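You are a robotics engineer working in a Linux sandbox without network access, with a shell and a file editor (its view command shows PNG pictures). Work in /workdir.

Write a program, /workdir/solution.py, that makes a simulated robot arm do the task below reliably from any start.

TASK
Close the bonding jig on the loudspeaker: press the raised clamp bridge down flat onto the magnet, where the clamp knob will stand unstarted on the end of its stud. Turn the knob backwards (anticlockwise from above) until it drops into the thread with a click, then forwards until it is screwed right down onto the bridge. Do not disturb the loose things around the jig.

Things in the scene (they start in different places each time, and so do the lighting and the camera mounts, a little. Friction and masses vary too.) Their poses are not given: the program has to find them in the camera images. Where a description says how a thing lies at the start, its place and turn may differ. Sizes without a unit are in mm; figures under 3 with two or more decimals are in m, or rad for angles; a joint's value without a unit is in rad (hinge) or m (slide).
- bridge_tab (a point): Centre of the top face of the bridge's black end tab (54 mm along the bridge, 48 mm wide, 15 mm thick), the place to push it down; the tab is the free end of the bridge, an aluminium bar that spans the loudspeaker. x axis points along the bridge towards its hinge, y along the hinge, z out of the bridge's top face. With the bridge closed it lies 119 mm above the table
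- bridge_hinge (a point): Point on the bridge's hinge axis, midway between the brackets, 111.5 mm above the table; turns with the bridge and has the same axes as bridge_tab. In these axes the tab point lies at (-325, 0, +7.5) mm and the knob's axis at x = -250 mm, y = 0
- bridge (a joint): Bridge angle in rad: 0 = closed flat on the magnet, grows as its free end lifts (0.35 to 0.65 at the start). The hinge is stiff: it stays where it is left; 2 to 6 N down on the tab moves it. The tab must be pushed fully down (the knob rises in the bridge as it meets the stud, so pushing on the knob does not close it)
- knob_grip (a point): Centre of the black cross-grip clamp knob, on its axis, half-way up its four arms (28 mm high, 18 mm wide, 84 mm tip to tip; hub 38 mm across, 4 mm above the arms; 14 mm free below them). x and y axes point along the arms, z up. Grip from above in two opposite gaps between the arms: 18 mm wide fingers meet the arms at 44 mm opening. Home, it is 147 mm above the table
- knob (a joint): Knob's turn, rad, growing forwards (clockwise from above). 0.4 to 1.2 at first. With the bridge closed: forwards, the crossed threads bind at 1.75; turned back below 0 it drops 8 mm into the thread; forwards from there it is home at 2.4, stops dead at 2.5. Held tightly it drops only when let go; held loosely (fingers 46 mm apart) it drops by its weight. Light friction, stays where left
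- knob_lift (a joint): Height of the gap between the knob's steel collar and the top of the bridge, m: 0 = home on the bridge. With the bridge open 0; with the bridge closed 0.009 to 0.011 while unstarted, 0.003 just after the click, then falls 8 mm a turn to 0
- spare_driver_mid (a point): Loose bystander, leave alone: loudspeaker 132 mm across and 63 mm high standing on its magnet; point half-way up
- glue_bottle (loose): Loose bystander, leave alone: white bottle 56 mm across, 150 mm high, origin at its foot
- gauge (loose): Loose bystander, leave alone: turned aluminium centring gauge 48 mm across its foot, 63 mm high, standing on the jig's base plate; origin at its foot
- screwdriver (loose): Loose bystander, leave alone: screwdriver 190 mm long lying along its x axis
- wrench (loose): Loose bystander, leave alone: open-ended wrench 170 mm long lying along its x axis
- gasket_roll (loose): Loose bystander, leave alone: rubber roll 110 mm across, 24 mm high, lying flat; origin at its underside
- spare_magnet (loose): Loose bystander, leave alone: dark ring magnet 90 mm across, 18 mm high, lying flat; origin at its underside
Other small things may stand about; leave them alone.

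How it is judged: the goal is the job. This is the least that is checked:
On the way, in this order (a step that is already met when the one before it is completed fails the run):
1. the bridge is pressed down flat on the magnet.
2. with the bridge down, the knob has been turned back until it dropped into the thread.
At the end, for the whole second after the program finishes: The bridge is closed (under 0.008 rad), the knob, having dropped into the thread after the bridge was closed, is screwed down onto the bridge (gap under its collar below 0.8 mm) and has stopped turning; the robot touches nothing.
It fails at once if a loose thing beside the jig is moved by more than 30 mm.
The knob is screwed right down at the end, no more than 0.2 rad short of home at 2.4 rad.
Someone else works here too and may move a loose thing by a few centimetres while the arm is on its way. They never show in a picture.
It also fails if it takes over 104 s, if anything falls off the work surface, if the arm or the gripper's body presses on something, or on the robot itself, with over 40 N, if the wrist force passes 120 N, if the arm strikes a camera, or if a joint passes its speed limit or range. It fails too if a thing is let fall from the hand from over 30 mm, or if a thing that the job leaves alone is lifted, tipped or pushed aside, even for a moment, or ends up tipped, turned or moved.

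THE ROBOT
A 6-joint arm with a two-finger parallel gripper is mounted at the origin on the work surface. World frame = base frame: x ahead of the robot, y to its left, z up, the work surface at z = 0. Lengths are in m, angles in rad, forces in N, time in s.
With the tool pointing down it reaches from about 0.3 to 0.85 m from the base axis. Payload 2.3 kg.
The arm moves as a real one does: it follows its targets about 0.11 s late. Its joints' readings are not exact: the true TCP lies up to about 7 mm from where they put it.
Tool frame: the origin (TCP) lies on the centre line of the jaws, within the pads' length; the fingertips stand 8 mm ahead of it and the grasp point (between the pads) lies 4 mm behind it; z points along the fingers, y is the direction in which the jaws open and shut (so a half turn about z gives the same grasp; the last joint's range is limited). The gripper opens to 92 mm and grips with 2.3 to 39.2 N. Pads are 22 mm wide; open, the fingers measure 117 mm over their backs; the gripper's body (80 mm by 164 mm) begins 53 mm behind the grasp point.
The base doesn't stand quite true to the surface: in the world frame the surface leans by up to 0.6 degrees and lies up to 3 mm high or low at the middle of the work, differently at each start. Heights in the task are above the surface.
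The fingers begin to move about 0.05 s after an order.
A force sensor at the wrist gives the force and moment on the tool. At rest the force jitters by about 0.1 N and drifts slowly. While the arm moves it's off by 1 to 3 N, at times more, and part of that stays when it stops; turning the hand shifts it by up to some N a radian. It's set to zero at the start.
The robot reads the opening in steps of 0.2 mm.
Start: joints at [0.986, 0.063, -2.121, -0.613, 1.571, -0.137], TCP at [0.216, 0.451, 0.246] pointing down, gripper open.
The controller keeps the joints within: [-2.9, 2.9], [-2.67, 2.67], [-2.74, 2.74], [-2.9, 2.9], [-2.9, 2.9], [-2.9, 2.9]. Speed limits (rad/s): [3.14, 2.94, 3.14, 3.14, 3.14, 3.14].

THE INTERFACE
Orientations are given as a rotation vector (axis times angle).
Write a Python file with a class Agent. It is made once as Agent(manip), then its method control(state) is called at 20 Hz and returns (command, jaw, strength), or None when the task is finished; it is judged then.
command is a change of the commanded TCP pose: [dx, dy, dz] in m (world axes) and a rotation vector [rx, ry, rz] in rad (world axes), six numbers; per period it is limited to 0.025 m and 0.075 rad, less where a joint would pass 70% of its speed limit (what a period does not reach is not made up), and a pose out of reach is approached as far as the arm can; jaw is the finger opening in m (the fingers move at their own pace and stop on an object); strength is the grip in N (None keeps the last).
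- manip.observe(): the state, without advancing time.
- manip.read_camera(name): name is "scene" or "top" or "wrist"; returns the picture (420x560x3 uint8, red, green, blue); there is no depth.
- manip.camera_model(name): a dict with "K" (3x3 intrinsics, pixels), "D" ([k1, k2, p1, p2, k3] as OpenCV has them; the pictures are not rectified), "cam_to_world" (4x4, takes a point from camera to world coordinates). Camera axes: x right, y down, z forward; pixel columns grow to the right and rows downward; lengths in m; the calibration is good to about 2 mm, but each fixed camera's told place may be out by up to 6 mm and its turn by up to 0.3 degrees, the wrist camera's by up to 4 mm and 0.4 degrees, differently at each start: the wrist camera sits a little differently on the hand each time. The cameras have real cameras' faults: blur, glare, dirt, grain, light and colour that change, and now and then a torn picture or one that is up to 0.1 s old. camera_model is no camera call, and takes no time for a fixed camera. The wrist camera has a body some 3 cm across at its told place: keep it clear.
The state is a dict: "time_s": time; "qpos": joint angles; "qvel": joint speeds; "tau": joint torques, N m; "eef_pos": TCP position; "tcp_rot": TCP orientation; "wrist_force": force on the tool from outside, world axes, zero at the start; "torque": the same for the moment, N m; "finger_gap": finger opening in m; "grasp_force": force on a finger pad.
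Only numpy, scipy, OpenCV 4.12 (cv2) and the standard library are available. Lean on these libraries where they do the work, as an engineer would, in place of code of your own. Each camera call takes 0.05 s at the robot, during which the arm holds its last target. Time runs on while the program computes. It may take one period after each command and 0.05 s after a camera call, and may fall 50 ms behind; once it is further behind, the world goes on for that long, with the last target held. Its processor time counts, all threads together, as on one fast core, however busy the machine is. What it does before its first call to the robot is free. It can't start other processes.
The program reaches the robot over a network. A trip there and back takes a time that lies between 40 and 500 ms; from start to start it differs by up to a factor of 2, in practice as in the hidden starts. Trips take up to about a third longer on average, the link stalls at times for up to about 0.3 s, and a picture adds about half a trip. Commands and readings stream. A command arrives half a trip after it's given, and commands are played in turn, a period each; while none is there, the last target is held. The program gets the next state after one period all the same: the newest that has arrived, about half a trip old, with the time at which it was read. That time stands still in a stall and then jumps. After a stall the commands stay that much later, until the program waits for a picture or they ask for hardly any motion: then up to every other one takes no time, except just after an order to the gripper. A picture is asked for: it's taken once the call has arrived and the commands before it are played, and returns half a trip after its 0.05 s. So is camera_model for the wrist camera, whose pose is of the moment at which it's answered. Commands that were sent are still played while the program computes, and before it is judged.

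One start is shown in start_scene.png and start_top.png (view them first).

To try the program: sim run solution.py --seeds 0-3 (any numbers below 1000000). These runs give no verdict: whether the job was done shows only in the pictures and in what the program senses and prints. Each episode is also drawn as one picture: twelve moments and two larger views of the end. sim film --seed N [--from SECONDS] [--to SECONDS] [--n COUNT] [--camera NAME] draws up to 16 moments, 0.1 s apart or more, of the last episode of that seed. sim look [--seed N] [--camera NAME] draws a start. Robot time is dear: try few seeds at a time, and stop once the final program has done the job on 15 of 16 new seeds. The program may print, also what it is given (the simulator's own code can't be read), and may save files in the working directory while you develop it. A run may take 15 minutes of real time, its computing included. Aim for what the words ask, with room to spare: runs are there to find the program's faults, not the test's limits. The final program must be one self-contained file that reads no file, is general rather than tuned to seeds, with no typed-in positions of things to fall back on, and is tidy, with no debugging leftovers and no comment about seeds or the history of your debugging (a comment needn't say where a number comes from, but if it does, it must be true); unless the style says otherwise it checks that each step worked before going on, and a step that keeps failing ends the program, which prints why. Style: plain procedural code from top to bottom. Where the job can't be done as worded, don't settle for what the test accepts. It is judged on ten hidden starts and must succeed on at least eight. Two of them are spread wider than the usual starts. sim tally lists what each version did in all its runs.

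View /workdir/start_scene.png

View /workdir/start_top.png

```bash
cd /workdir; ls -la; sim --help; sim run --help; sim look --help; sim film --help; nproc; python3 -c "import cv2, scipy, numpy; print(cv2.__version__, scipy.__version__, numpy.__version__)"; python3 -c "import matplotlib"
```

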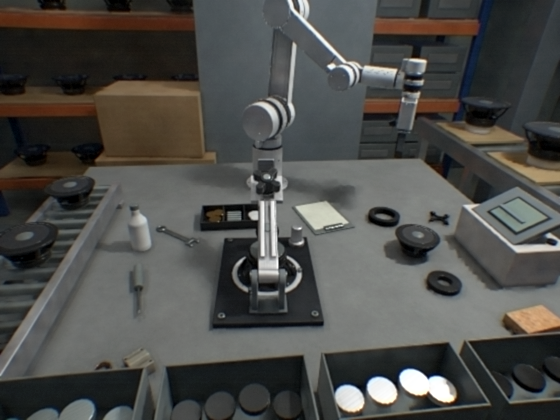

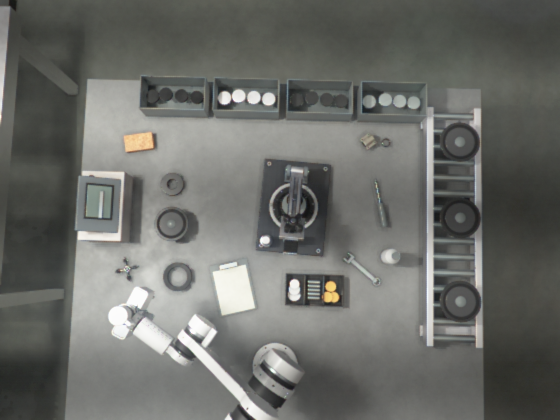

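```text
total 556
drwxr-xr-x  3 agent agent   4096 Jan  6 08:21 .
drwxr-xr-x 23 root  root    4096 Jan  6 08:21 ..
drwxr-xr-x  2 agent agent   4096 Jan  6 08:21 pics
-rw-r--r--  1 agent agent 295461 Jan  1  1970 start_scene.png
-rw-r--r--  1 agent agent 255821 Jan  1  1970 start_top.png
usage: sim [-h] {run,look,film,tally} ...

positional arguments:
  {run,look,film,tally}

options:
  -h, --help            show this help message and exit
usage: sim run [-h] [--seeds SEEDS] [--film] program

positional arguments:
  program

options:
  -h, --help     show this help message and exit
  --seeds SEEDS
  --film
usage: sim look [-h] [--seed SEED] [--camera CAMERA]

options:
  -h, --help       show this help message and exit
  --seed SEED
  --camera CAMERA
usage: sim film [-h] [--seed SEED] [--from START] [--to STOP] [--n N]
                [--camera CAMERA]

options:
  -h, --help       show this help message and exit
  --seed SEED
  --from START
  --to STOP
  --n N
  --camera CAMERA
4
4.12.0 1.16.1 2.3.5
Traceback (most recent call last):
  File "<string>", line 1, in <module>
    import matplotlib
ModuleNotFoundError: No module named 'matplotlib'
```

```bash
cd /workdir; for s in 1 2 3; do for c in scene top wrist; do sim look --seed $s --camera $c; done; done; ls pics; sim tally
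```

```text
picture: /workdir/pics/look_1.png
picture: /workdir/pics/look_2.png
picture: /workdir/pics/look_3.png
picture: /workdir/pics/look_4.png
picture: /workdir/pics/look_5.png
picture: /workdir/pics/look_6.png
picture: /workdir/pics/look_7.png
picture: /workdir/pics/look_8.png
picture: /workdir/pics/look_9.png
look_1.png
look_2.png
look_3.png
look_4.png
look_5.png
look_6.png
look_7.png
look_8.png
look_9.png
no runs yet
```

```bash
cd /workdir; python3 -c "
import cv2,numpy as np
im=[cv2.imread(f'pics/look_{i}.png') for i in range(1,10)]
print(im[0].shape)
cv2.imwrite('m.png',np.vstack([np.hstack(im[i*3:i*3+3]) for i in range(3)]))"
```

View /workdir/m.png

```text
(420, 560, 3)
```

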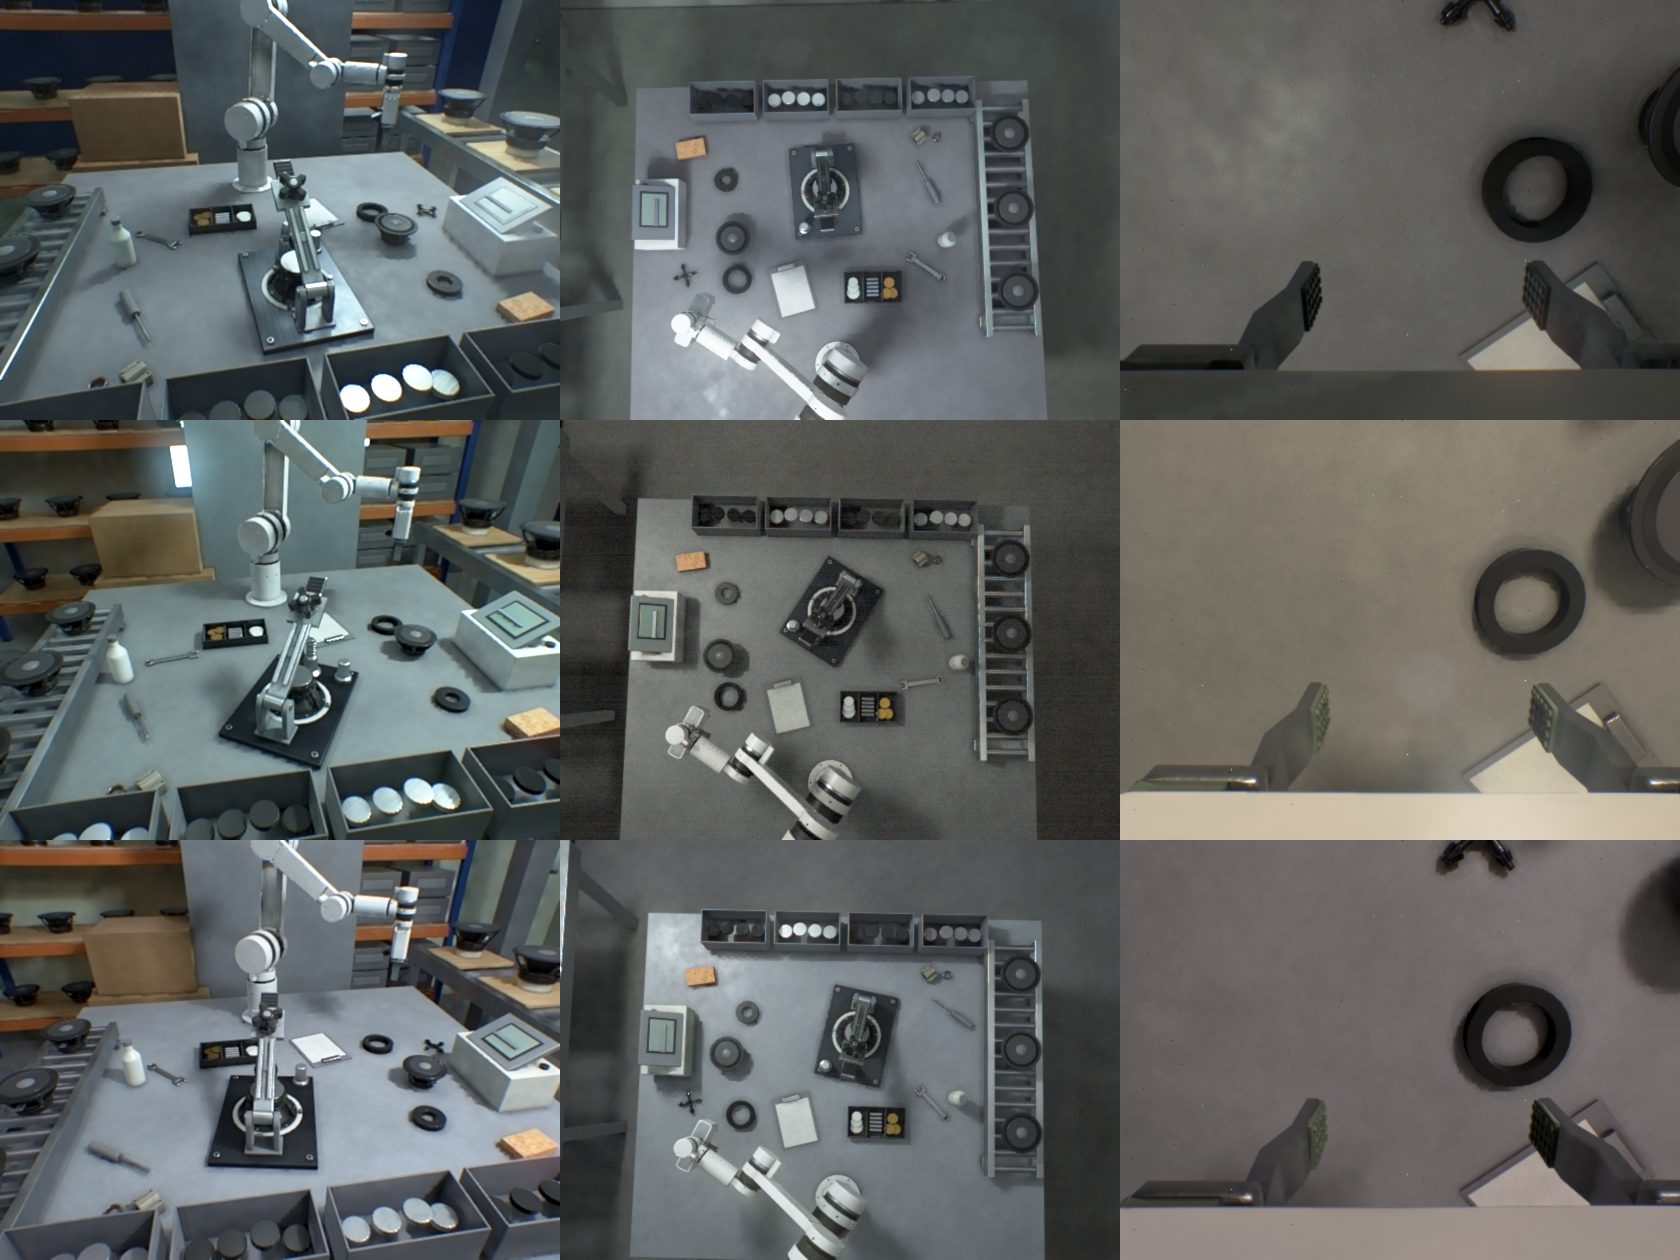

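```bash
cd /workdir; mkdir -p d; cat > probe0.py <<'E'
import numpy as np, cv2, pickle, time, os
np.set_printoptions(precision=4,suppress=True)
class Agent:
    def __init__(s,m):
        s.m=m
    def control(s,st):
        d={'st':st}
        for c in ['scene','top','wrist']:
            d[c]=(s.m.read_camera(c),s.m.camera_model(c))
            print(c,s.m.observe()['time_s'],d[c][1])
        print(st)
        pickle.dump(d,open('d/p0_%d.pkl'%(time.time()*1000),'wb'))
        return None
E
sim run probe0.py --seeds 0-5 | head -120; ls d
```

```text
seed 0: ran (2.06 s)
  peaks (forces smoothed over 0.04 s; joint_speed as a share of its limit): {'wrist_N': 0.02, 'joint_speed': 0.0}
  printed:
    scene 0.15 {'K': array([[372.645,   0.   , 279.5  ],
           [  0.   , 372.645, 209.5  ],
           [  0.   ,   0.   ,   1.   ]]), 'D': array([-0.05,  0.06,  0.  ,  0.  ,  0.  ]), 'cam_to_world': array([[ 0.1495,  0.5147, -0.8443,  1.3842],
           [ 0.9887, -0.068 ,  0.1336, -0.1325],
           [ 0.0114, -0.8547, -0.519 ,  0.7003],
           [ 0.    ,  0.    ,  0.    ,  1.    ]])}
    top 0.3667 {'K': array([[535.2667,   0.    , 276.6183],
           [  0.    , 535.0217, 212.9183],
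           [  0.    ,   0.    ,   1.    ]]), 'D': array([0., 0., 0., 0., 0.]), 'cam_to_world': array([[-0.0073, -0.9953,  0.0964,  0.3768],
           [-1.    ,  0.0078,  0.0043, -0.0222],
           [-0.005 , -0.0964, -0.9953,  2.0697],
           [ 0.    ,  0.    ,  0.    ,  1.    ]])}
    wrist 0.7 {'K': array([[367.5233,   0.    , 279.5   ],
           [  0.    , 366.3683, 209.5   ],
           [  0.    ,   0.    ,   1.    ]]), 'D': array([-0.0592,  0.055 ,  0.    ,  0.    ,  0.    ]), 'cam_to_world': array([[ 0.9017, -0.4138, -0.1249,  0.2396],
           [-0.4323, -0.8637, -0.2592,  0.5264],
           [-0.0006,  0.2877, -0.9577,  0.3899],
           [ 0.    ,  0.    ,  0.    ,  1.    ]])}
    {'time_s': 0.0, 'qpos': array([ 0.986 ,  0.0634, -2.1215, -0.6126,  1.5708, -0.1371]), 'qvel': array([ 0.0011, -0.0006, -0.0015, -0.0008, -0.002 , -0.0003]), 'tau': array([ -0.0016, -18.4185,  13.6056,  -3.7187,  -0.01  ,   0.0132]), 'eef_pos': array([0.2162, 0.4503, 0.2459]), 'tcp_rot': array([ 2.6587,  1.6725, -0.0022]), 'wrist_force': array([0., 0., 0.]), 'torque': array([-0.0001, -0.0011,  0.0007]), 'grasp_force': 0.0, 'finger_gap': 0.091728}
seed 1: ran (2.01 s)
  peaks (forces smoothed over 0.04 s; joint_speed as a share of its limit): {'wrist_N': 0.02, 'joint_speed': 0.0}
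  printed:
    scene 0.15 {'K': array([[372.645,   0.   , 279.5  ],
           [  0.   , 372.645, 209.5  ],
           [  0.   ,   0.   ,   1.   ]]), 'D': array([-0.05,  0.06,  0.  ,  0.  ,  0.  ]), 'cam_to_world': array([[ 0.1821,  0.4792, -0.8586,  1.3923],
           [ 0.9833, -0.0828,  0.1623, -0.1497],
           [ 0.0066, -0.8738, -0.4862,  0.6531],
           [ 0.    ,  0.    ,  0.    ,  1.    ]])}
    top 0.35 {'K': array([[535.2667,   0.    , 276.6183],
           [  0.    , 535.0217, 212.9183],
           [  0.    ,   0.    ,   1.    ]]), 'D': array([0., 0., 0., 0., 0.]), 'cam_to_world': array([[-0.0201, -0.9954,  0.0937,  0.3763],
           [-0.9998,  0.0204,  0.0019,  0.001 ],
           [-0.0038, -0.0937, -0.9956,  2.0895],
           [ 0.    ,  0.    ,  0.    ,  1.    ]])}
    wrist 0.6583 {'K': array([[367.5233,   0.    , 279.5   ],
           [  0.    , 366.3683, 209.5   ],
           [  0.    ,   0.    ,   1.    ]]), 'D': array([-0.0592,  0.055 ,  0.    ,  0.    ,  0.    ]), 'cam_to_world': array([[ 0.9017, -0.4138, -0.1249,  0.2396],
           [-0.4323, -0.8637, -0.2592,  0.5264],
           [-0.0006,  0.2877, -0.9577,  0.3899],
           [ 0.    ,  0.    ,  0.    ,  1.    ]])}
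    {'time_s': 0.0, 'qpos': array([ 0.986 ,  0.0634, -2.1215, -0.6126,  1.5708, -0.137 ]), 'qvel': array([-0.0004,  0.0005, -0.0021,  0.0006,  0.0023,  0.0018]), 'tau': array([ -0.106 , -18.2432,  13.6984,  -3.7206,   0.0241,   0.0308]), 'eef_pos': array([0.2162, 0.4503, 0.2459]), 'tcp_rot': array([ 2.6587,  1.6724, -0.0023]), 'wrist_force': array([0., 0., 0.]), 'torque': array([0.013 , 0.0087, 0.0049]), 'grasp_force': 0.0, 'finger_gap': 0.091728}
seed 2: ran (2.07 s)
  peaks (forces smoothed over 0.04 s; joint_speed as a share of its limit): {'wrist_N': 0.01, 'joint_speed': 0.0}
  printed:
    scene 0.225 {'K': array([[372.645,   0.   , 279.5  ],
           [  0.   , 372.645, 209.5  ],
           [  0.   ,   0.   ,   1.   ]]), 'D': array([-0.05,  0.06,  0.  ,  0.  ,  0.  ]), 'cam_to_world': array([[ 0.1399,  0.5074, -0.8503,  1.4022],
           [ 0.9901, -0.0828,  0.1135, -0.1272],
           [-0.0128, -0.8577, -0.514 ,  0.6843],
           [ 0.    ,  0.    ,  0.    ,  1.    ]])}
    top 0.425 {'K': array([[535.2667,   0.    , 276.6183],
           [  0.    , 535.0217, 212.9183],
           [  0.    ,   0.    ,   1.    ]]), 'D': array([0., 0., 0., 0., 0.]), 'cam_to_world': array([[ 0.0146, -0.9946,  0.1028,  0.3667],
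           [-0.9998, -0.0155, -0.0079,  0.0023],
           [ 0.0095, -0.1026, -0.9947,  2.0926],
           [ 0.    ,  0.    ,  0.    ,  1.    ]])}
    wrist 0.7167 {'K': array([[367.5233,   0.    , 279.5   ],
           [  0.    , 366.3683, 209.5   ],
           [  0.    ,   0.    ,   1.    ]]), 'D': array([-0.0592,  0.055 ,  0.    ,  0.    ,  0.    ]), 'cam_to_world': array([[ 0.9017, -0.4138, -0.1252,  0.2396],
           [-0.4323, -0.8636, -0.2596,  0.5264],
           [-0.0007,  0.2882, -0.9576,  0.3896],
           [ 0.    ,  0.    ,  0.    ,  1.    ]])}
    {'time_s': 0.0, 'qpos': array([ 0.9861,  0.0639, -2.1215, -0.6126,  1.5708, -0.137 ]), 'qvel': array([-0.0007, -0.0009,  0.001 , -0.0007,  0.0008, -0.0014]), 'tau': array([  0.0254, -15.8469,  13.5816,  -3.7164,  -0.0066,  -0.0237]), 'eef_pos': array([0.2162, 0.4503, 0.2457]), 'tcp_rot': array([ 2.6585,  1.6723, -0.003 ]), 'wrist_force': array([0., 0., 0.]), 'torque': array([-0.0002,  0.0019,  0.0014]), 'grasp_force': 0.0, 'finger_gap': 0.091728}
seed 3: ran (2.38 s)
  peaks (forces smoothed over 0.04 s; joint_speed as a share of its limit): {'wrist_N': 0.02, 'joint_speed': 0.0}
  printed:
    scene 0.2083 {'K': array([[372.645,   0.   , 279.5  ],
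           [  0.   , 372.645, 209.5  ],
           [  0.   ,   0.   ,   1.   ]]), 'D': array([-0.05,  0.06,  0.  ,  0.  ,  0.  ]), 'cam_to_world': array([[ 0.151 ,  0.517 , -0.8426,  1.3958],
           [ 0.9885, -0.0809,  0.1275, -0.1399],
           [-0.0022, -0.8522, -0.5233,  0.6911],
           [ 0.    ,  0.    ,  0.    ,  1.    ]])}
    top 0.5083 {'K': array([[535.2667,   0.    , 276.6183],
           [  0.    , 535.0217, 212.9183],
           [  0.    ,   0.    ,   1.    ]]), 'D': array([0., 0., 0., 0., 0.]), 'cam_to_world': array([[ 0.0234, -0.9956,  0.0911,  0.3627],
           [-0.9997, -0.0228,  0.0077, -0.006 ],
           [-0.0056, -0.0913, -0.9958,  2.0902],
           [ 0.    ,  0.    ,  0.    ,  1.    ]])}
    wrist 1.0 {'K': array([[367.5233,   0.    , 279.5   ],
           [  0.    , 366.3683, 209.5   ],
           [  0.    ,   0.    ,   1.    ]]), 'D': array([-0.0592,  0.055 ,  0.    ,  0.    ,  0.    ]), 'cam_to_world': array([[ 0.9017, -0.414 , -0.1245,  0.2397],
           [-0.4323, -0.8639, -0.2586,  0.5265],
           [-0.0005,  0.287 , -0.9579,  0.3903],
           [ 0.    ,  0.    ,  0.    ,  1.    ]])}
    {'time_s': 0.0, 'qpos': array([ 0.986 ,  0.0634, -2.1208, -0.6126,  1.5709, -0.137 ]), 'qvel': array([-0.001 ,  0.0011,  0.0003,  0.0011, -0.0008, -0.0013]), 'tau': array([  0.1489, -18.5799,  15.6378,  -3.6812,   0.0152,  -0.0045]), 'eef_pos': array([0.2164, 0.4506, 0.2463]), 'tcp_rot': array([ 2.659 ,  1.6726, -0.0013]), 'wrist_force': array([0., 0., 0.]), 'torque': array([-0.0102,  0.0016,  0.0078]), 'grasp_force': 0.0, 'finger_gap': 0.091728}
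seed 4: ran (2.22 s)
  peaks (forces smoothed over 0.04 s; joint_speed as a share of its limit): {'wrist_N': 0.03, 'joint_speed': 0.0}
  printed:
    scene 0.1917 {'K': array([[372.645,   0.   , 279.5  ],
           [  0.   , 372.645, 209.5  ],
           [  0.   ,   0.   ,   1.   ]]), 'D': array([-0.05,  0.06,  0.  ,  0.  ,  0.  ]), 'cam_to_world': array([[ 0.1524,  0.4804, -0.8637,  1.4042],
           [ 0.9882, -0.0843,  0.1275, -0.1116],
           [-0.0115, -0.873 , -0.4876,  0.6833],
           [ 0.    ,  0.    ,  0.    ,  1.    ]])}
    top 0.425 {'K': array([[535.2667,   0.    , 276.6183],
           [  0.    , 535.0217, 212.9183],
           [  0.    ,   0.    ,   1.    ]]), 'D': array([0., 0., 0., 0., 0.]), 'cam_to_world': array([[ 0.012 , -0.9951,  0.0979,  0.3723],
           [-0.9999, -0.0113,  0.0077, -0.0095],
           [-0.0065, -0.098 , -0.9952,  2.0956],
           [ 0.    ,  0.    ,  0.    ,  1.    ]])}
    wrist 0.8417 {'K': array([[367.5233,   0.    , 279.5   ],
           [  0.    , 366.3683, 209.5   ],
           [  0.    ,   0.    ,   1.    ]]), 'D': array([-0.0592,  0.055 ,  0.    ,  0.    ,  0.    ]), 'cam_to_world': array([[ 0.9017, -0.414 , -0.1244,  0.2397],
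           [-0.4323, -0.8639, -0.2583,  0.5266],
           [-0.0005,  0.2867, -0.958 ,  0.3904],
           [ 0.    ,  0.    ,  0.    ,  1.    ]])}
    {'time_s': 0.0, 'qpos': array([ 0.986 ,  0.0634, -2.1208, -0.6125,  1.5708, -0.137 ]), 'qvel': array([-0.0002,  0.0004, -0.0005, -0.0005, -0.0009,  0.0005]), 'tau': array([ -0.0744, -18.296 ,  15.7514,  -3.7148,  -0.0372,  -0.018 ]), 'eef_pos': array([0.2164, 0.4506, 0.2463]), 'tcp_rot': array([ 2.6589,  1.6726, -0.0013]), 'wrist_force': array([0., 0., 0.]), 'torque': array([ 0.0018, -0.0034,  0.0159]), 'grasp_force': 0.0, 'finger_gap': 0.091728}
seed 5: ran (2.24 s)
  peaks (forces smoothed over 0.04 s; joint_speed as a share of its limit): {'wrist_N': 0.01, 'joint_speed': 0.0}
  printed:
    scene 0.1167 {'K': array([[372.645,   0.   , 279.5  ],
           [  0.   , 372.645, 209.5  ],
           [  0.   ,   0.   ,   1.   ]]), 'D': array([-0.05,  0.06,  0.  ,  0.  ,  0.  ]), 'cam_to_world': array([[ 0.1495,  0.5028, -0.8514,  1.3905],
           [ 0.9884, -0.0528,  0.1424, -0.1467],
           [ 0.0266, -0.8628, -0.5048,  0.6821],
           [ 0.    ,  0.    ,  0.    ,  1.    ]])}
    top 0.525 {'K': array([[535.2667,   0.    , 276.6183],
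p0_1799223793405.pkl
p0_1799223793671.pkl
p0_1799223793771.pkl
p0_1799223795851.pkl
p0_1799223801106.pkl
p0_1799223801579.pkl
```

```bash
cd /workdir; cat > v0.py <<'E'
import cv2,numpy as np,pickle,glob
out=[];o2=[]
for f in sorted(glob.glob('d/p0_*.pkl')):
    d=pickle.load(open(f,'rb')); im,c=d['top']
    xs=np.arange(0.9,0.35,-0.001);ys=np.arange(0.25,-0.3,-0.001)
    X,Y=np.meshgrid(xs,ys,indexing='ij');P=np.stack([X,Y,0*X+0.015],-1).reshape(-1,3)
    T=np.linalg.inv(c['cam_to_world']);p=P@T[:3,:3].T+T[:3,3];uv=(p/p[:,2:])@c['K'].T
    uv=uv[:,:2].reshape(*X.shape,2).astype('f4')
    out.append(cv2.remap(im,uv,None,cv2.INTER_CUBIC)[...,::-1])
    o2.append(cv2.resize(d['scene'][0][140:360,180:400,::-1],(550,550),interpolation=cv2.INTER_CUBIC))
cv2.imwrite('m.png',np.vstack([np.hstack(out[:3]),np.hstack(out[3:])]))
cv2.imwrite('m2.png',np.vstack([np.hstack(o2[:3]),np.hstack(o2[3:])]))
E
python3 v0.py
```

View /workdir/m.png

View /workdir/m2.png

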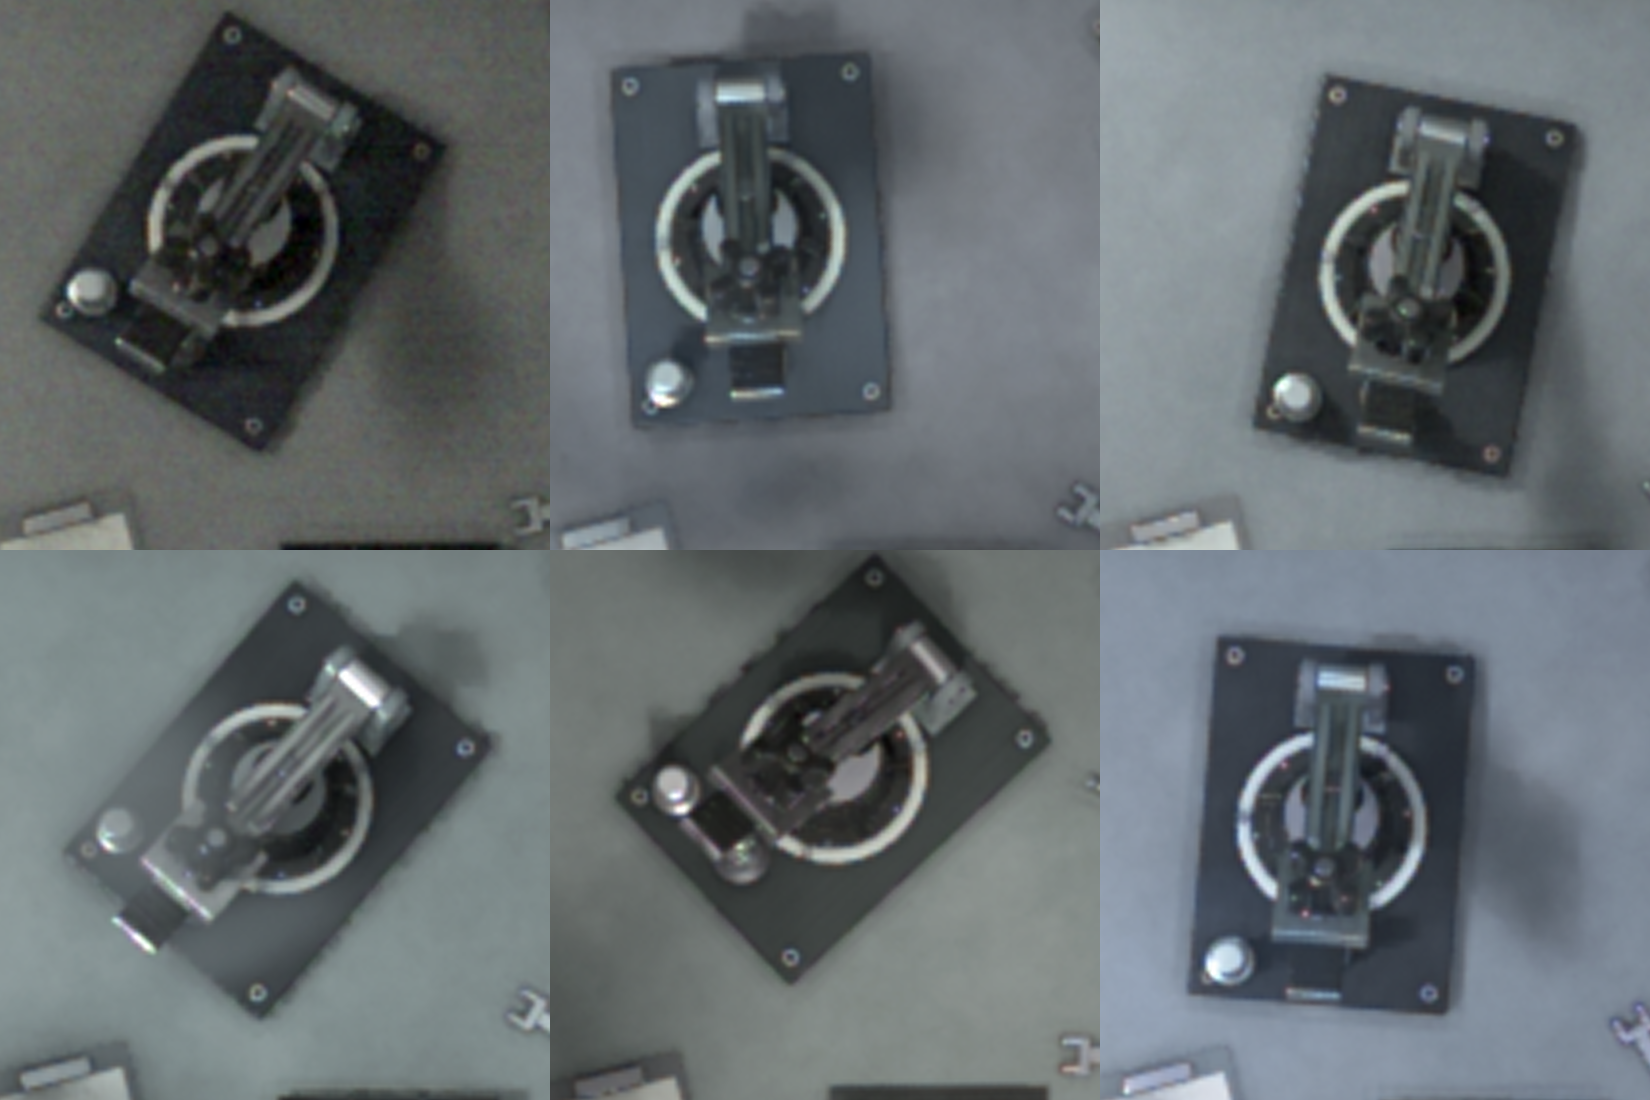

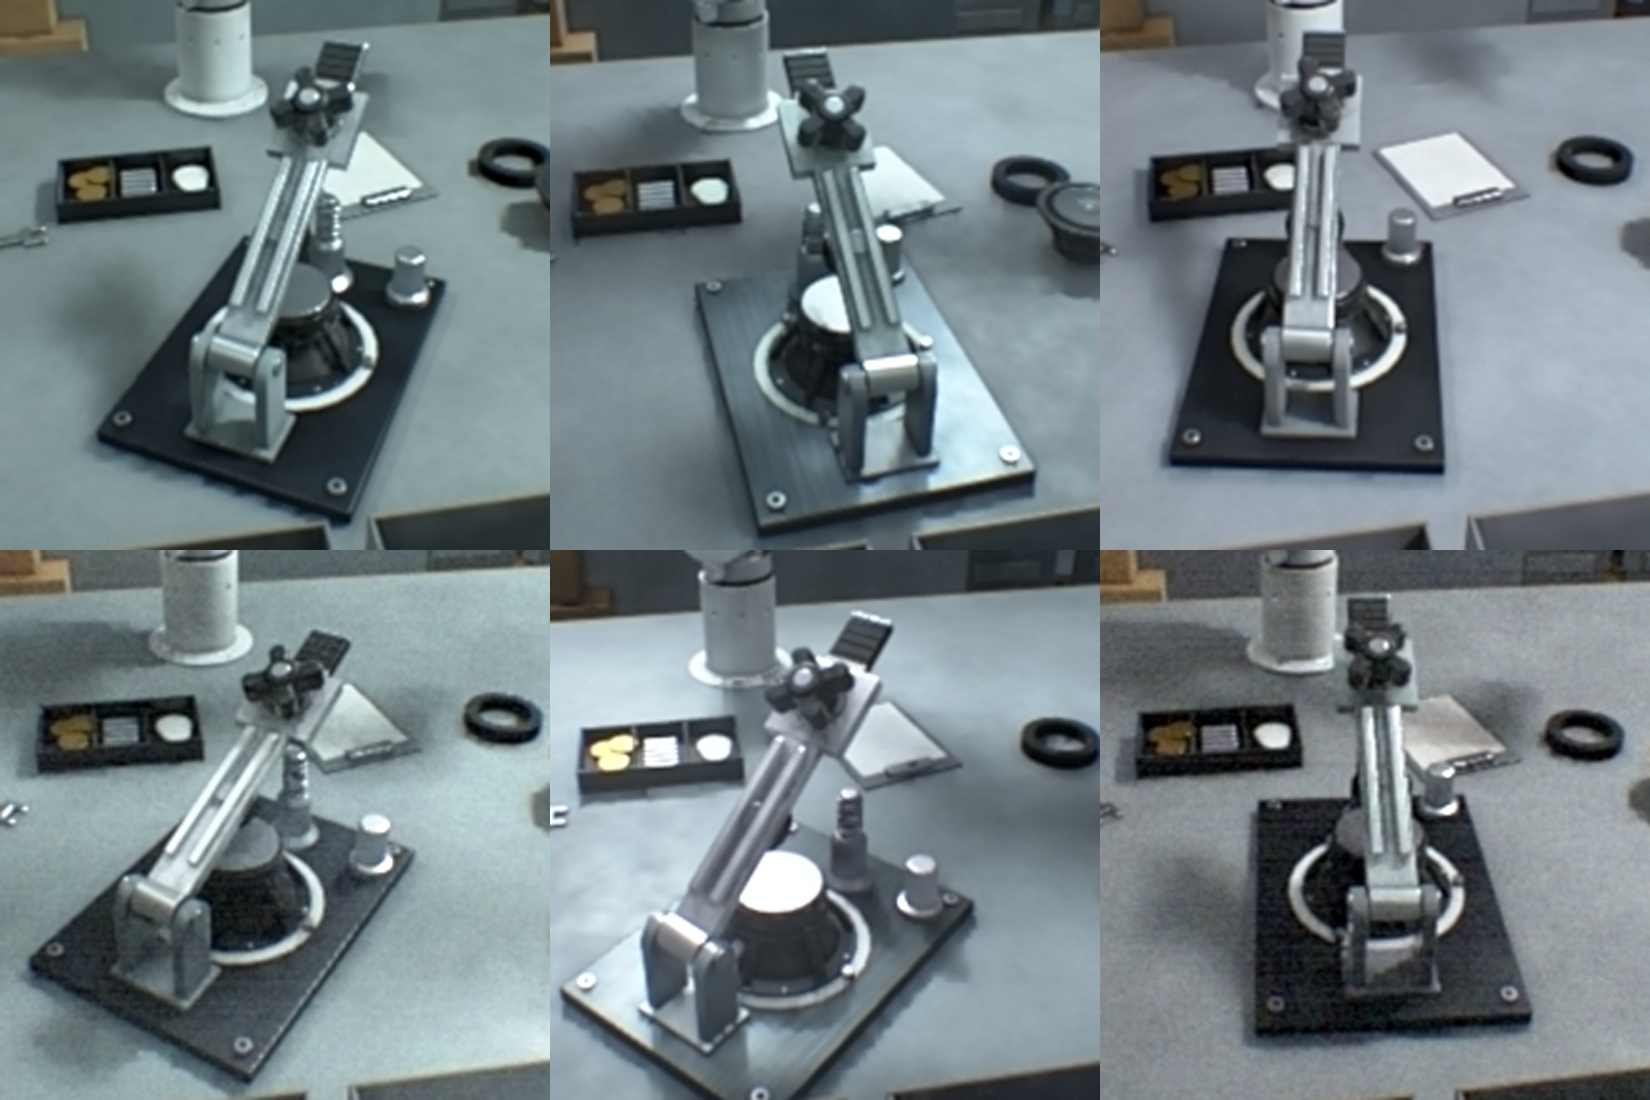

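```bash
cd /workdir; cat > base.py <<'E'
import numpy as np, cv2, pickle, time
from scipy.spatial.transform import Rotation as Rot
np.set_printoptions(precision=4,suppress=True,linewidth=200)
def project(cam,P):
    T=np.linalg.inv(cam['cam_to_world']); p=P@T[:3,:3].T+T[:3,3]
    xy=p[...,:2]/p[...,2:]; r2=(xy**2).sum(-1,keepdims=True); D=cam['D'];K=cam['K']
    return xy*(1+D[0]*r2+D[1]*r2**2)*np.diag(K)[:2]+K[:2,2]
def coarse(im,cam):
    g=np.log(cv2.cvtColor(im,cv2.COLOR_RGB2GRAY).astype('f4')+15)
    s=0.004
    xs=np.arange(0.1,1.1,s);ys=np.arange(-0.6,0.6,s)
    X,Y=np.meshgrid(xs,ys,indexing='ij')
    o=cv2.remap(g,project(cam,np.stack([X,Y,0*X+0.015],-1)).astype('f4'),None,cv2.INTER_LINEAR,borderMode=cv2.BORDER_REPLICATE)
    o=cv2.GaussianBlur(o,(0,0),0.8)-cv2.GaussianBlur(o,(0,0),5)
    n=60;a=np.arange(-n,n+1)*s;A,B=np.meshgrid(a,a,indexing='ij');best=(-1,)
    for yaw in np.arange(-np.pi/2,np.pi/2,0.04):
        u=A*np.cos(yaw)+B*np.sin(yaw);v=-A*np.sin(yaw)+B*np.cos(yaw);r=np.hypot(u,v)
        t=1.-((abs(u)<.18)&(abs(v)<.13))+1.5*((r>.083)&(r<.095)&(abs(v)>.03))
        t=t.astype('f4');t=cv2.GaussianBlur(t,(0,0),0.8)-cv2.GaussianBlur(t,(0,0),5)
        _,m,_,l=cv2.minMaxLoc(cv2.matchTemplate(o,t,cv2.TM_CCOEFF_NORMED))
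        if m>best[0]:best=(m,xs[l[1]+n],ys[l[0]+n],yaw)
    return best
def down(yaw): return Rot.from_euler('z',yaw)*Rot.from_euler('x',np.pi)
E
cat > t0.py <<'E'
from base import *
import glob
for f in sorted(glob.glob('d/p0_*.pkl')):
    d=pickle.load(open(f,'rb'));t=time.process_time();print(np.array(coarse(*d['top'])),time.process_time()-t)
E
python3 t0.py
cat base.py > probe1.py; cat >> probe1.py <<'E'
class Agent:
    def __init__(s,m):
        s.m=m; s.g=None; s.jaw=0.092; s.log=[]; s.pics=[]
    def control(s,st):
        s.st=st
        if s.g is None:
            s.p=st['eef_pos'].copy(); s.R=Rot.from_rotvec(st['tcp_rot']); s.g=s.run()
        c=next(s.g,None)
        s.log.append((st,s.p.copy(),s.R.as_rotvec()))
        if c is None:
            pickle.dump((s.log,s.pics,s.j),open('d/p1_%d.pkl'%(time.time()*1000),'wb')); return None
        return c,s.jaw,10
    def move(s,p,R,v=0.25,w=0.8):
        p0,R0=s.p.copy(),s.R; d=(R*R0.inv()).as_rotvec()
        n=int(np.ceil(1.5*20*max(np.linalg.norm(p-p0)/v,np.linalg.norm(d)/w,0.2)));l=0
        for i in range(1,n+1):
            t=i/n;u=t*t*(3-2*t);s.p=p0+u*(p-p0);s.R=Rot.from_rotvec(u*d)*R0
            yield np.r_[(p-p0)*(u-l),d*(u-l)];l=u
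    def wait(s,n):
        for i in range(n): yield np.zeros(6)
    def pic(s,c):
        s.pics.append((c,s.m.read_camera(c),s.m.camera_model(c),s.m.observe()));return s.pics[-1][1:3]
    def run(s):
        s.pic('scene')
        s.j=m,x,y,yaw=coarse(*s.pic('top'));print(s.j)
        ex=np.array([np.cos(yaw),np.sin(yaw),0]);c=np.array([x,y,0]);Z=np.array([0,0,1.])
        yield from s.move(np.r_[s.p[:2],0.40],s.R)
        for dx,z,dy in [(-.12,.40,0),(-.04,.40,0),(-.12,.40,1.57)]:
            yield from s.move(c+ex*dx+Z*z,down(yaw+dy))
            yield from s.wait(10)
            s.pic('wrist')
            print(s.st['time_s'],s.p,s.st['eef_pos']-s.p,(Rot.from_rotvec(s.st['tcp_rot'])*s.R.inv()).as_rotvec(),s.st['qpos'],s.st['wrist_force'])
E
sim run probe1.py --seeds 0-3
```

```text
[ 0.6371  0.668   0.008  -0.5308] 0.21933311200000005
[0.5423 0.66   0.048  0.0692] 0.1537841150000001
[ 0.694   0.624  -0.064  -0.2108] 0.15698268000000004
[ 0.6041  0.652  -0.028  -0.6908] 0.15692856900000018
[ 0.6215  0.684  -0.032  -0.8108] 0.15658458200000003
[ 0.6851  0.624   0.02   -0.0908] 0.155690844
seed 0: ran (12.23 s, 0.1 s of it while the program computed)
  peaks (forces smoothed over 0.04 s; joint_speed as a share of its limit): {'wrist_N': 0.94, 'joint_speed': 0.26}
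  printed:
    (0.6041347980499268, np.float64(0.6520000000000005), np.float64(-0.02799999999999947), np.float64(-0.6907963267948958))
    5.3833 [0.5595 0.0485 0.4   ] [0.0001 0.0005 0.0005] [-0.001  -0.0011  0.0002] [-0.0342  0.0778 -1.5857 -0.0939  1.5698  0.6564] [ 3.0645 -6.149   0.0393]
    6.75 [ 0.6212 -0.0025  0.4   ] [-0.0003 -0.0001  0.0021] [-0.0014 -0.0034 -0.0009] [-0.1141  0.2386 -1.3924 -0.0638  1.5698  0.5777] [ 3.2531 -5.8685 -0.017 ]
    10.5333 [0.5595 0.0485 0.4   ] [0.0002 0.0003 0.0005] [ 0.0009 -0.001  -0.    ] [-0.0352  0.078  -1.5854 -0.0936  1.5717 -0.9144] [ 1.153  -0.3405 -0.0941]
seed 1: ran (11.87 s, 0.1 s of it while the program computed)
  peaks (forces smoothed over 0.04 s; joint_speed as a share of its limit): {'wrist_N': 0.9, 'joint_speed': 0.26}
  printed:
    (0.542286217212677, np.float64(0.6600000000000005), np.float64(0.0480000000000006), np.float64(0.0692036732051049))
    5.0583 [0.5403 0.0397 0.4   ] [0.0001 0.0006 0.0005] [-0.     -0.0014  0.0004] [-0.052   0.0232 -1.6437 -0.0974  1.5708 -0.1215] [-2.8385 -0.0185  0.2901]
    6.4 [0.6201 0.0452 0.4   ] [-0.0003  0.0001  0.0026] [-0.0002 -0.0053 -0.0005] [-0.0371  0.2392 -1.3911 -0.0649  1.5708 -0.1058] [-3.2062 -0.1689  0.2009]
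    10.1917 [0.5403 0.0397 0.4   ] [0.0003 0.0004 0.0006] [ 0.0014 -0.0001  0.0001] [-0.0528  0.0242 -1.6415 -0.0949  1.5722 -1.6922] [ 1.0011  1.3206 -0.1292]
seed 2: ran (11.9 s, 0.1 s of it while the program computed)
  peaks (forces smoothed over 0.04 s; joint_speed as a share of its limit): {'wrist_N': 0.96, 'joint_speed': 0.26}
  printed:
    (0.6370826959609985, np.float64(0.6680000000000005), np.float64(0.008000000000000562), np.float64(-0.5307963267948956))
    5.1167 [0.5645 0.0687 0.4   ] [0.0002 0.0005 0.0008] [-0.0012 -0.0017  0.0002] [ 0.0022  0.0969 -1.5641 -0.0919  1.5696  0.5328] [-1.3706 -0.5854 -0.07  ]
    6.4417 [0.6335 0.0282 0.4   ] [-0.0004 -0.0002  0.0026] [-0.0015 -0.0043 -0.001 ] [-0.0633  0.2742 -1.3455 -0.0532  1.5696  0.4685] [-1.4802 -0.503  -0.0947]
    10.2333 [0.5645 0.0687 0.4   ] [0.0003 0.0004 0.0007] [ 0.0015 -0.001  -0.    ] [ 0.0009  0.0974 -1.5634 -0.091   1.5723 -1.0383] [-0.0045 -0.4097 -0.2409]
seed 3: ran (12.81 s, 0.1 s of it while the program computed)
  peaks (forces smoothed over 0.04 s; joint_speed as a share of its limit): {'wrist_N': 0.9, 'joint_speed': 0.25}
  printed:
    (0.6939812898635864, np.float64(0.6240000000000004), np.float64(-0.0639999999999995), np.float64(-0.21079632679489535))
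    5.5167 [ 0.5067 -0.0389  0.4   ] [-0.      0.0003  0.0001] [-0.0003 -0.0006  0.0003] [-0.2107 -0.0695 -1.7345 -0.0948  1.5707 -0.0002] [ 0.074  -0.8954 -0.3535]
    7.0167 [ 0.5849 -0.0556  0.4   ] [-0.0002  0.0002  0.0018] [-0.0011 -0.0041 -0.0001] [-0.2111  0.1456 -1.5071 -0.0862  1.5706 -0.0002] [ 0.113  -1.525   0.0339]
    10.95 [ 0.5067 -0.0389  0.4   ] [0.0002 0.0001 0.0003] [ 0.0005 -0.0005 -0.0001] [-0.2115 -0.0688 -1.7334 -0.0941  1.5714 -1.5706] [-0.1328 -0.0364 -0.4658]
seed 0 drawn, picture: /workdir/pics/film_10_0.png
seed 1 drawn, picture: /workdir/pics/film_10_1.png
seed 2 drawn, picture: /workdir/pics/film_10_2.png
seed 3 drawn, picture: /workdir/pics/film_10_3.png
4 run
```

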